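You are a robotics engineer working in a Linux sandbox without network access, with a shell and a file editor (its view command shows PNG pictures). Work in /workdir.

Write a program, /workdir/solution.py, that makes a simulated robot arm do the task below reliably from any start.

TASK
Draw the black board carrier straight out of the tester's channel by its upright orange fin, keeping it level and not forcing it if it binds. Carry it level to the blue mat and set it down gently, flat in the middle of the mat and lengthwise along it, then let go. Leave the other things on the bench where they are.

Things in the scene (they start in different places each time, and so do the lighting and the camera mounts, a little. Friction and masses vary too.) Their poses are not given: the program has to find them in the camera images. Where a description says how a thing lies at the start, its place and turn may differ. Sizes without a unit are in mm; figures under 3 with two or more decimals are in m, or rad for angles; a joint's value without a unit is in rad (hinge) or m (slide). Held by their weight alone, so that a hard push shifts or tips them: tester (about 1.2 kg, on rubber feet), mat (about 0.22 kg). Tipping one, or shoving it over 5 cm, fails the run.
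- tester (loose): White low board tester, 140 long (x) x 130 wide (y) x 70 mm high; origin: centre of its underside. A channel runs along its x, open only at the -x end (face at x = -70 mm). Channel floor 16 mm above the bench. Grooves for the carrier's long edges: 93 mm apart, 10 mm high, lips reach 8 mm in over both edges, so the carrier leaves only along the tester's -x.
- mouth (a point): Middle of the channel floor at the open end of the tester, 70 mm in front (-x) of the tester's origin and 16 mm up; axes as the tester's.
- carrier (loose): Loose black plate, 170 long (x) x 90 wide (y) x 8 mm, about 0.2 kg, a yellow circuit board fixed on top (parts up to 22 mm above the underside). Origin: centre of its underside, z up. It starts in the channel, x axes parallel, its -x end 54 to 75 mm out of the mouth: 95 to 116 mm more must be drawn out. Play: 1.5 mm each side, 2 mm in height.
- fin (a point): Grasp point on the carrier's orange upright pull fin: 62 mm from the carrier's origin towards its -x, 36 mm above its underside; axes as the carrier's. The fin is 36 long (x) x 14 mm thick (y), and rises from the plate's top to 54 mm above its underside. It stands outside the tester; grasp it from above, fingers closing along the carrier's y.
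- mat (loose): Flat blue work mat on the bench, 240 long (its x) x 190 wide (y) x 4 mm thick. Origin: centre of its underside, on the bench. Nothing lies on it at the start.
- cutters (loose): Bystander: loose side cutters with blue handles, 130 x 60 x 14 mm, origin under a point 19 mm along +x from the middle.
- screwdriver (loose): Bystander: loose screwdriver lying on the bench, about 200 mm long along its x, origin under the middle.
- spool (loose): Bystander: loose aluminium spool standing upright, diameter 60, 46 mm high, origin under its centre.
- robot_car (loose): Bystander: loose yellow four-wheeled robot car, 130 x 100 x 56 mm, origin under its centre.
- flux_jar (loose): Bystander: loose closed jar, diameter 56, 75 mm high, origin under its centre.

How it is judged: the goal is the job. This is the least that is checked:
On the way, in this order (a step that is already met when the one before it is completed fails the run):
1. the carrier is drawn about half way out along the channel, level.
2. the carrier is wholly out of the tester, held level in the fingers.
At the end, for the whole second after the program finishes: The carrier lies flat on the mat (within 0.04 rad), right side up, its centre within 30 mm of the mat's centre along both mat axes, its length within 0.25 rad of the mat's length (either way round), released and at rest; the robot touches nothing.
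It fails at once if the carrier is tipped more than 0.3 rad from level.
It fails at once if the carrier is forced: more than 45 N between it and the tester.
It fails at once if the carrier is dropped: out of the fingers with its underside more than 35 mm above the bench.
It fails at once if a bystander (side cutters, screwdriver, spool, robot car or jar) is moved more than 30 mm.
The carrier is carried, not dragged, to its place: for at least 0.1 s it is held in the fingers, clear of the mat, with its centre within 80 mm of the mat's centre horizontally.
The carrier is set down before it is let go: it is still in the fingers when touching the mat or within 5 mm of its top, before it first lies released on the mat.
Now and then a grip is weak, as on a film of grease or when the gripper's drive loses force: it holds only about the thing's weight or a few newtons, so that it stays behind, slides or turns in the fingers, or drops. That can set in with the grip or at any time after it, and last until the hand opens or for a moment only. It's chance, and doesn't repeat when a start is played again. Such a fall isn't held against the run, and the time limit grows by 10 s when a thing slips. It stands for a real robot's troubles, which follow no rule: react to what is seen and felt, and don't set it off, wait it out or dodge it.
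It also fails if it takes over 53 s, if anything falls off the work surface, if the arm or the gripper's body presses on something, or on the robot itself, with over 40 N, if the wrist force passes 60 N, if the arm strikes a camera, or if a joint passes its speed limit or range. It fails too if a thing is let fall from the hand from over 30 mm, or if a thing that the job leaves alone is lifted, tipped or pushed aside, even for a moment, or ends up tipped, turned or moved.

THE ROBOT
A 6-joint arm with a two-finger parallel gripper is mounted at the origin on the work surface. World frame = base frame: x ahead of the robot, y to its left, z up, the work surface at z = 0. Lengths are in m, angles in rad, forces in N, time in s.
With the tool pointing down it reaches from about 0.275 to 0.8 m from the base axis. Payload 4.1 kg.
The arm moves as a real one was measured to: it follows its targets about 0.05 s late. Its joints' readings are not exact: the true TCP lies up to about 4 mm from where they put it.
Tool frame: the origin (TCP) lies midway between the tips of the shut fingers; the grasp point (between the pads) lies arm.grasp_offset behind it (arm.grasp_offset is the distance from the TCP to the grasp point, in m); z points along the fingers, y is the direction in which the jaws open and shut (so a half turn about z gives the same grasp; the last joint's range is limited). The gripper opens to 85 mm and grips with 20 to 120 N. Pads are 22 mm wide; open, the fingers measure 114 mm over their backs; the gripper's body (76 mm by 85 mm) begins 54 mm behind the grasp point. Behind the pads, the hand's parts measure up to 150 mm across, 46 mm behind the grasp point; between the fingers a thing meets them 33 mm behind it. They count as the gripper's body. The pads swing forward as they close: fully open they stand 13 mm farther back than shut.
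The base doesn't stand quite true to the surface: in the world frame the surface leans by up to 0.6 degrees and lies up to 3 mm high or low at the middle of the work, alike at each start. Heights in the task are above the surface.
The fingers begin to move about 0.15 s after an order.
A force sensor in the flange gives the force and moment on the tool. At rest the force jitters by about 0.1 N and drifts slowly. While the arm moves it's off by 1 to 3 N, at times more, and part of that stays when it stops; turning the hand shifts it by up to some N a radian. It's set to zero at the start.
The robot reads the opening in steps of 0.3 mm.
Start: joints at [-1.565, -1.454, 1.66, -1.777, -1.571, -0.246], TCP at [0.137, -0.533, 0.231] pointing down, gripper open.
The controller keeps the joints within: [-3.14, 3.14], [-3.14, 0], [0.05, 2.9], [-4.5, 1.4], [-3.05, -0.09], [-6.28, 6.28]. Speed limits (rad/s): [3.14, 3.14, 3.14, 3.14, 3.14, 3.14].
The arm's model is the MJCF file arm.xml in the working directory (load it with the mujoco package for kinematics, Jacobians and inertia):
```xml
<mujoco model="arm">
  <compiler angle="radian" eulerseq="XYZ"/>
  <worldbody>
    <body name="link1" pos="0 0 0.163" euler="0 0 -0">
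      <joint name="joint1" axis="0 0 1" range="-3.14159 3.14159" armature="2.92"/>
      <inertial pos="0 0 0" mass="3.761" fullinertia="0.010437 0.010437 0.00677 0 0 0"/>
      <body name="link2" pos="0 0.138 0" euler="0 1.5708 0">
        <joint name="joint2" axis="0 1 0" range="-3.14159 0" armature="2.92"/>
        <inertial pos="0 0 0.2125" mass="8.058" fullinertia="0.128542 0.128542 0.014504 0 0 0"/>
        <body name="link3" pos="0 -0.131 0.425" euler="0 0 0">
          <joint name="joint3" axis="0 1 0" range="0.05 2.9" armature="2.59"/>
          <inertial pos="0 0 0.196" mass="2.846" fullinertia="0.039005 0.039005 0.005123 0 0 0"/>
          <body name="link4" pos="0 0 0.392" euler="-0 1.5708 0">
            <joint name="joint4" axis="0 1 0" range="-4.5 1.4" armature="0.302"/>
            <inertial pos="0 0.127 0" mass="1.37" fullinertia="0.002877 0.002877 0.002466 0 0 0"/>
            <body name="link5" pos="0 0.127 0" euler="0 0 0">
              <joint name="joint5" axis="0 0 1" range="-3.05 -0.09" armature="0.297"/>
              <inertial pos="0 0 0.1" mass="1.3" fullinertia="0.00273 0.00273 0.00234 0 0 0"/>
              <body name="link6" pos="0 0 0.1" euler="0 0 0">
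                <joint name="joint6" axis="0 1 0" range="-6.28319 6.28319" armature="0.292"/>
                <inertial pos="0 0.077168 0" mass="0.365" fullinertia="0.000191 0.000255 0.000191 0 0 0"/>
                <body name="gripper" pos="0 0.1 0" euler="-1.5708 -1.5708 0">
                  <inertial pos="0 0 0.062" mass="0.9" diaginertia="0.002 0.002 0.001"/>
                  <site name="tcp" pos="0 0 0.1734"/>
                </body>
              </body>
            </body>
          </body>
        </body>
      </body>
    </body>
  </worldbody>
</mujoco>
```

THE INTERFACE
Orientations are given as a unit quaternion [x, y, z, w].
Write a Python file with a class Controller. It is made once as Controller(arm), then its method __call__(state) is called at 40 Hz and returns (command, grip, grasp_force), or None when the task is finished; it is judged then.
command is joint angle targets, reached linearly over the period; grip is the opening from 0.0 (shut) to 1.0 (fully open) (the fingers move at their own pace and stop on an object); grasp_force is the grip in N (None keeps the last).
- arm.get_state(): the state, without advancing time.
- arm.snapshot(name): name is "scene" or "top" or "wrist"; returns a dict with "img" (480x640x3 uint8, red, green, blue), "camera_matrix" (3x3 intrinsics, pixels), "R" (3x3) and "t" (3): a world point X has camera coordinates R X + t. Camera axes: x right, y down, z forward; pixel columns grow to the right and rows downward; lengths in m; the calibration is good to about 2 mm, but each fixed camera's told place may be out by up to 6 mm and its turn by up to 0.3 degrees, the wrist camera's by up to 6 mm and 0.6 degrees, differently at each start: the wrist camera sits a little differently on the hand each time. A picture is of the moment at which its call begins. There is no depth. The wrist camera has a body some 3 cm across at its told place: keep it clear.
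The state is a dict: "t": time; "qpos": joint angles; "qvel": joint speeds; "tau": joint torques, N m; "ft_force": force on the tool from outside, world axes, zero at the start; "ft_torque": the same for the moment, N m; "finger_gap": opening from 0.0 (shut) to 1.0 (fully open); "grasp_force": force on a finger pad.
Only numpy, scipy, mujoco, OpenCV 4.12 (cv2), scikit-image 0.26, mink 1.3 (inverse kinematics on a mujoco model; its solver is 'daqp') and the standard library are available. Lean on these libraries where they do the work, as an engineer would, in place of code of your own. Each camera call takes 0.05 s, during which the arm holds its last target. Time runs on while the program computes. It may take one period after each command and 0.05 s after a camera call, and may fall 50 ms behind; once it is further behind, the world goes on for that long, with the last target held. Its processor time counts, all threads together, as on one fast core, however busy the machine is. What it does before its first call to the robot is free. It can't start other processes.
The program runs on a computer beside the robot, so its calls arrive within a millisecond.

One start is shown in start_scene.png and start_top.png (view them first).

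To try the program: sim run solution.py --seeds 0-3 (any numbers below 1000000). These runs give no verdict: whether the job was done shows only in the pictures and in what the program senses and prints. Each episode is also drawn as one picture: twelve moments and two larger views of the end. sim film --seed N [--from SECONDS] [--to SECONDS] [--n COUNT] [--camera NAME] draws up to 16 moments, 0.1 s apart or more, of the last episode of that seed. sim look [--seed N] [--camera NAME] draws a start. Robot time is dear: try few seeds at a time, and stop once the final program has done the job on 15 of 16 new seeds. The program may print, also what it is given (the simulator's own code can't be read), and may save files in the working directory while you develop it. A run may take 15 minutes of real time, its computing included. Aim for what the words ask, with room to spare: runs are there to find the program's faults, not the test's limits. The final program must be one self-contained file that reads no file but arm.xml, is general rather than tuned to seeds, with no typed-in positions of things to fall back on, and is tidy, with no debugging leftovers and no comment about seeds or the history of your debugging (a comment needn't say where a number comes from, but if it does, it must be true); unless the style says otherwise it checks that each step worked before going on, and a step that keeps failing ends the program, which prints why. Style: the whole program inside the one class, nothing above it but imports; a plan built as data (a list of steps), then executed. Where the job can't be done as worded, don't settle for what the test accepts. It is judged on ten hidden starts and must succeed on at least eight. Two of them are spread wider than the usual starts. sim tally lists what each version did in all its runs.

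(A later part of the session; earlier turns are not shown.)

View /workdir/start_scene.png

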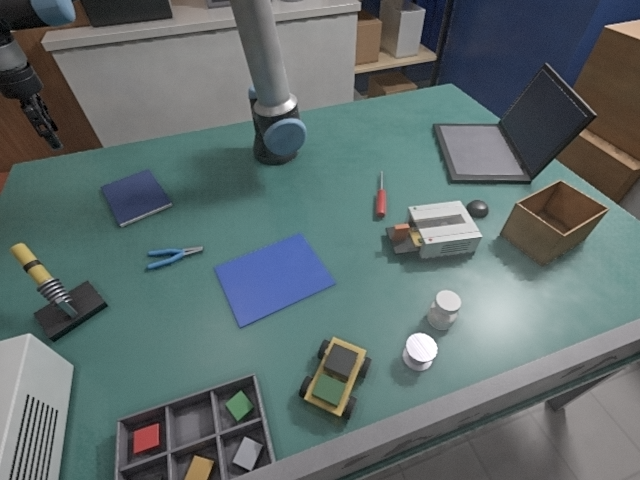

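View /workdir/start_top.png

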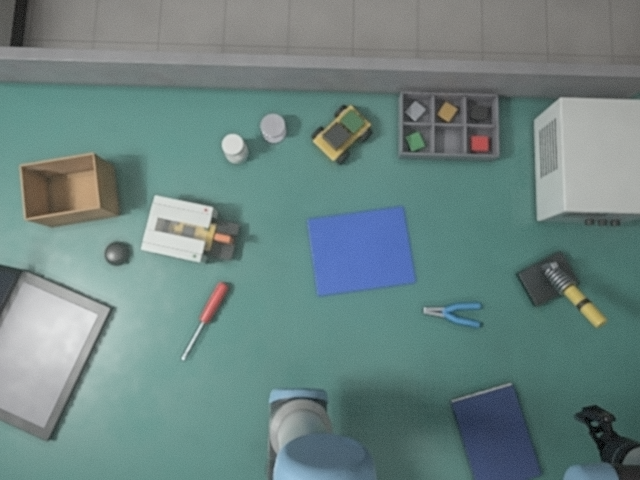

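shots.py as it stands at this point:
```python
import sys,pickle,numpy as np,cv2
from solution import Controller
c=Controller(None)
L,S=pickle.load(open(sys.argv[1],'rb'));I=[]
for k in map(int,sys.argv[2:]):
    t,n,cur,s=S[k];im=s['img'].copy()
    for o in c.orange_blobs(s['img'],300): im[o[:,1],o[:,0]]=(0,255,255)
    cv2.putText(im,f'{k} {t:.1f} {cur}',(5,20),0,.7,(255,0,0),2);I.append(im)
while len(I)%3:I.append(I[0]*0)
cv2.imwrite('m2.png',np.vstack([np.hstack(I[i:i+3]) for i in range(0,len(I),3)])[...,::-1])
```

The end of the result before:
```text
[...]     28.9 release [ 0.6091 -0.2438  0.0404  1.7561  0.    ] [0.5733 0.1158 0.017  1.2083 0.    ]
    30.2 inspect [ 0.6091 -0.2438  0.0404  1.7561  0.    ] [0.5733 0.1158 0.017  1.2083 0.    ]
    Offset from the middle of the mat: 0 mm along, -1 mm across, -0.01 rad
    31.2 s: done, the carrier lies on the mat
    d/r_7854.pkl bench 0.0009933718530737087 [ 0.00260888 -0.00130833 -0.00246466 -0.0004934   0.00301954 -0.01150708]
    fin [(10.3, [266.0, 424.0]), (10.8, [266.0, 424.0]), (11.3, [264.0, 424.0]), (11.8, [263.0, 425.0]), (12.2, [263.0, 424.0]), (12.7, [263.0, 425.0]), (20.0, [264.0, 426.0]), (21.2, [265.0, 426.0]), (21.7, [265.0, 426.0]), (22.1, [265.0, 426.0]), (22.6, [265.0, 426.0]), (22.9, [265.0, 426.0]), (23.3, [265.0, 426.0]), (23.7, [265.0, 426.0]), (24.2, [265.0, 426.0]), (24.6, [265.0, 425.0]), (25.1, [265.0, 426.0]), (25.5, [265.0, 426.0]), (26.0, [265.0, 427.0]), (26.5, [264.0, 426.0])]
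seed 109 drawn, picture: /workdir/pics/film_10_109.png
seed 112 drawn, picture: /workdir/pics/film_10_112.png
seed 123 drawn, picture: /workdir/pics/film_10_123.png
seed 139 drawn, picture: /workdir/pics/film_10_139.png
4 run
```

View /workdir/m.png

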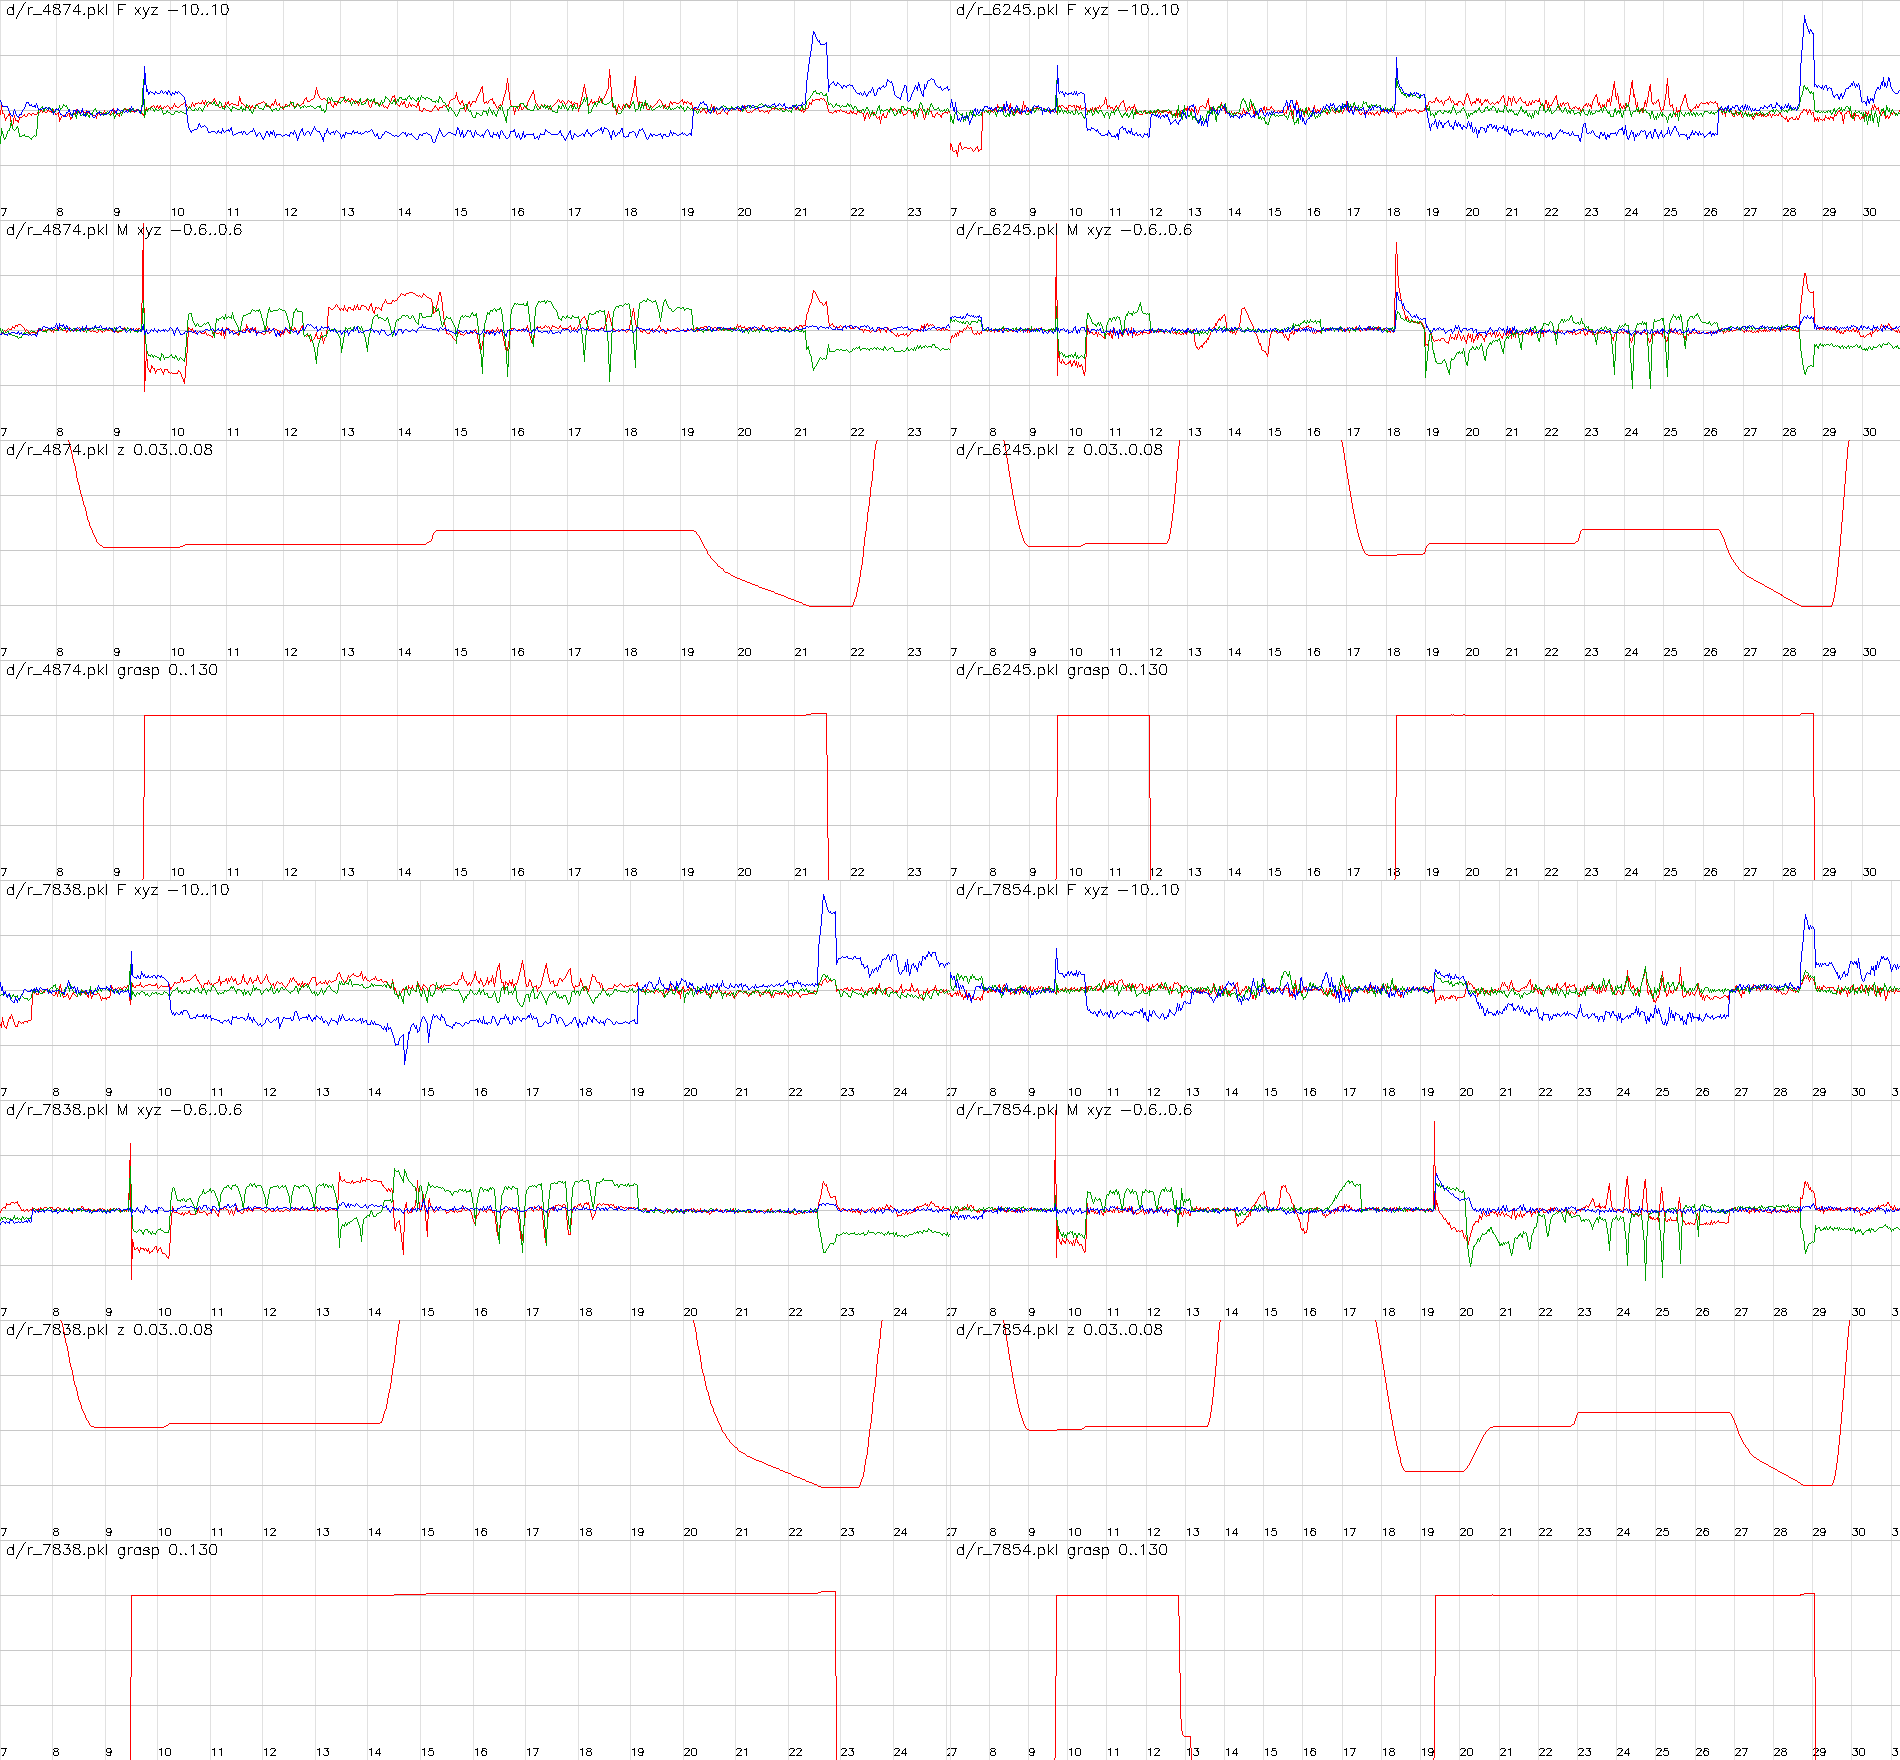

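```bash
cd /workdir; python shots.py d/r_7838.pkl 3 4 10 11 12 13 14 15 16; cp m2.png m3.png;  python shots.py d/r_4874.pkl 3 4 8 9 10 12 14 15 16; sim film --seed 123 --from 12.8 --to 16 --n 12 --camera scene;  sim film --seed 109 --from 12 --to 16 --n 12 --camera scene
```

View /workdir/m3.png

View /workdir/m2.png

```text
picture: /workdir/pics/part_0_123.png
picture: /workdir/pics/part_1_109.png
```

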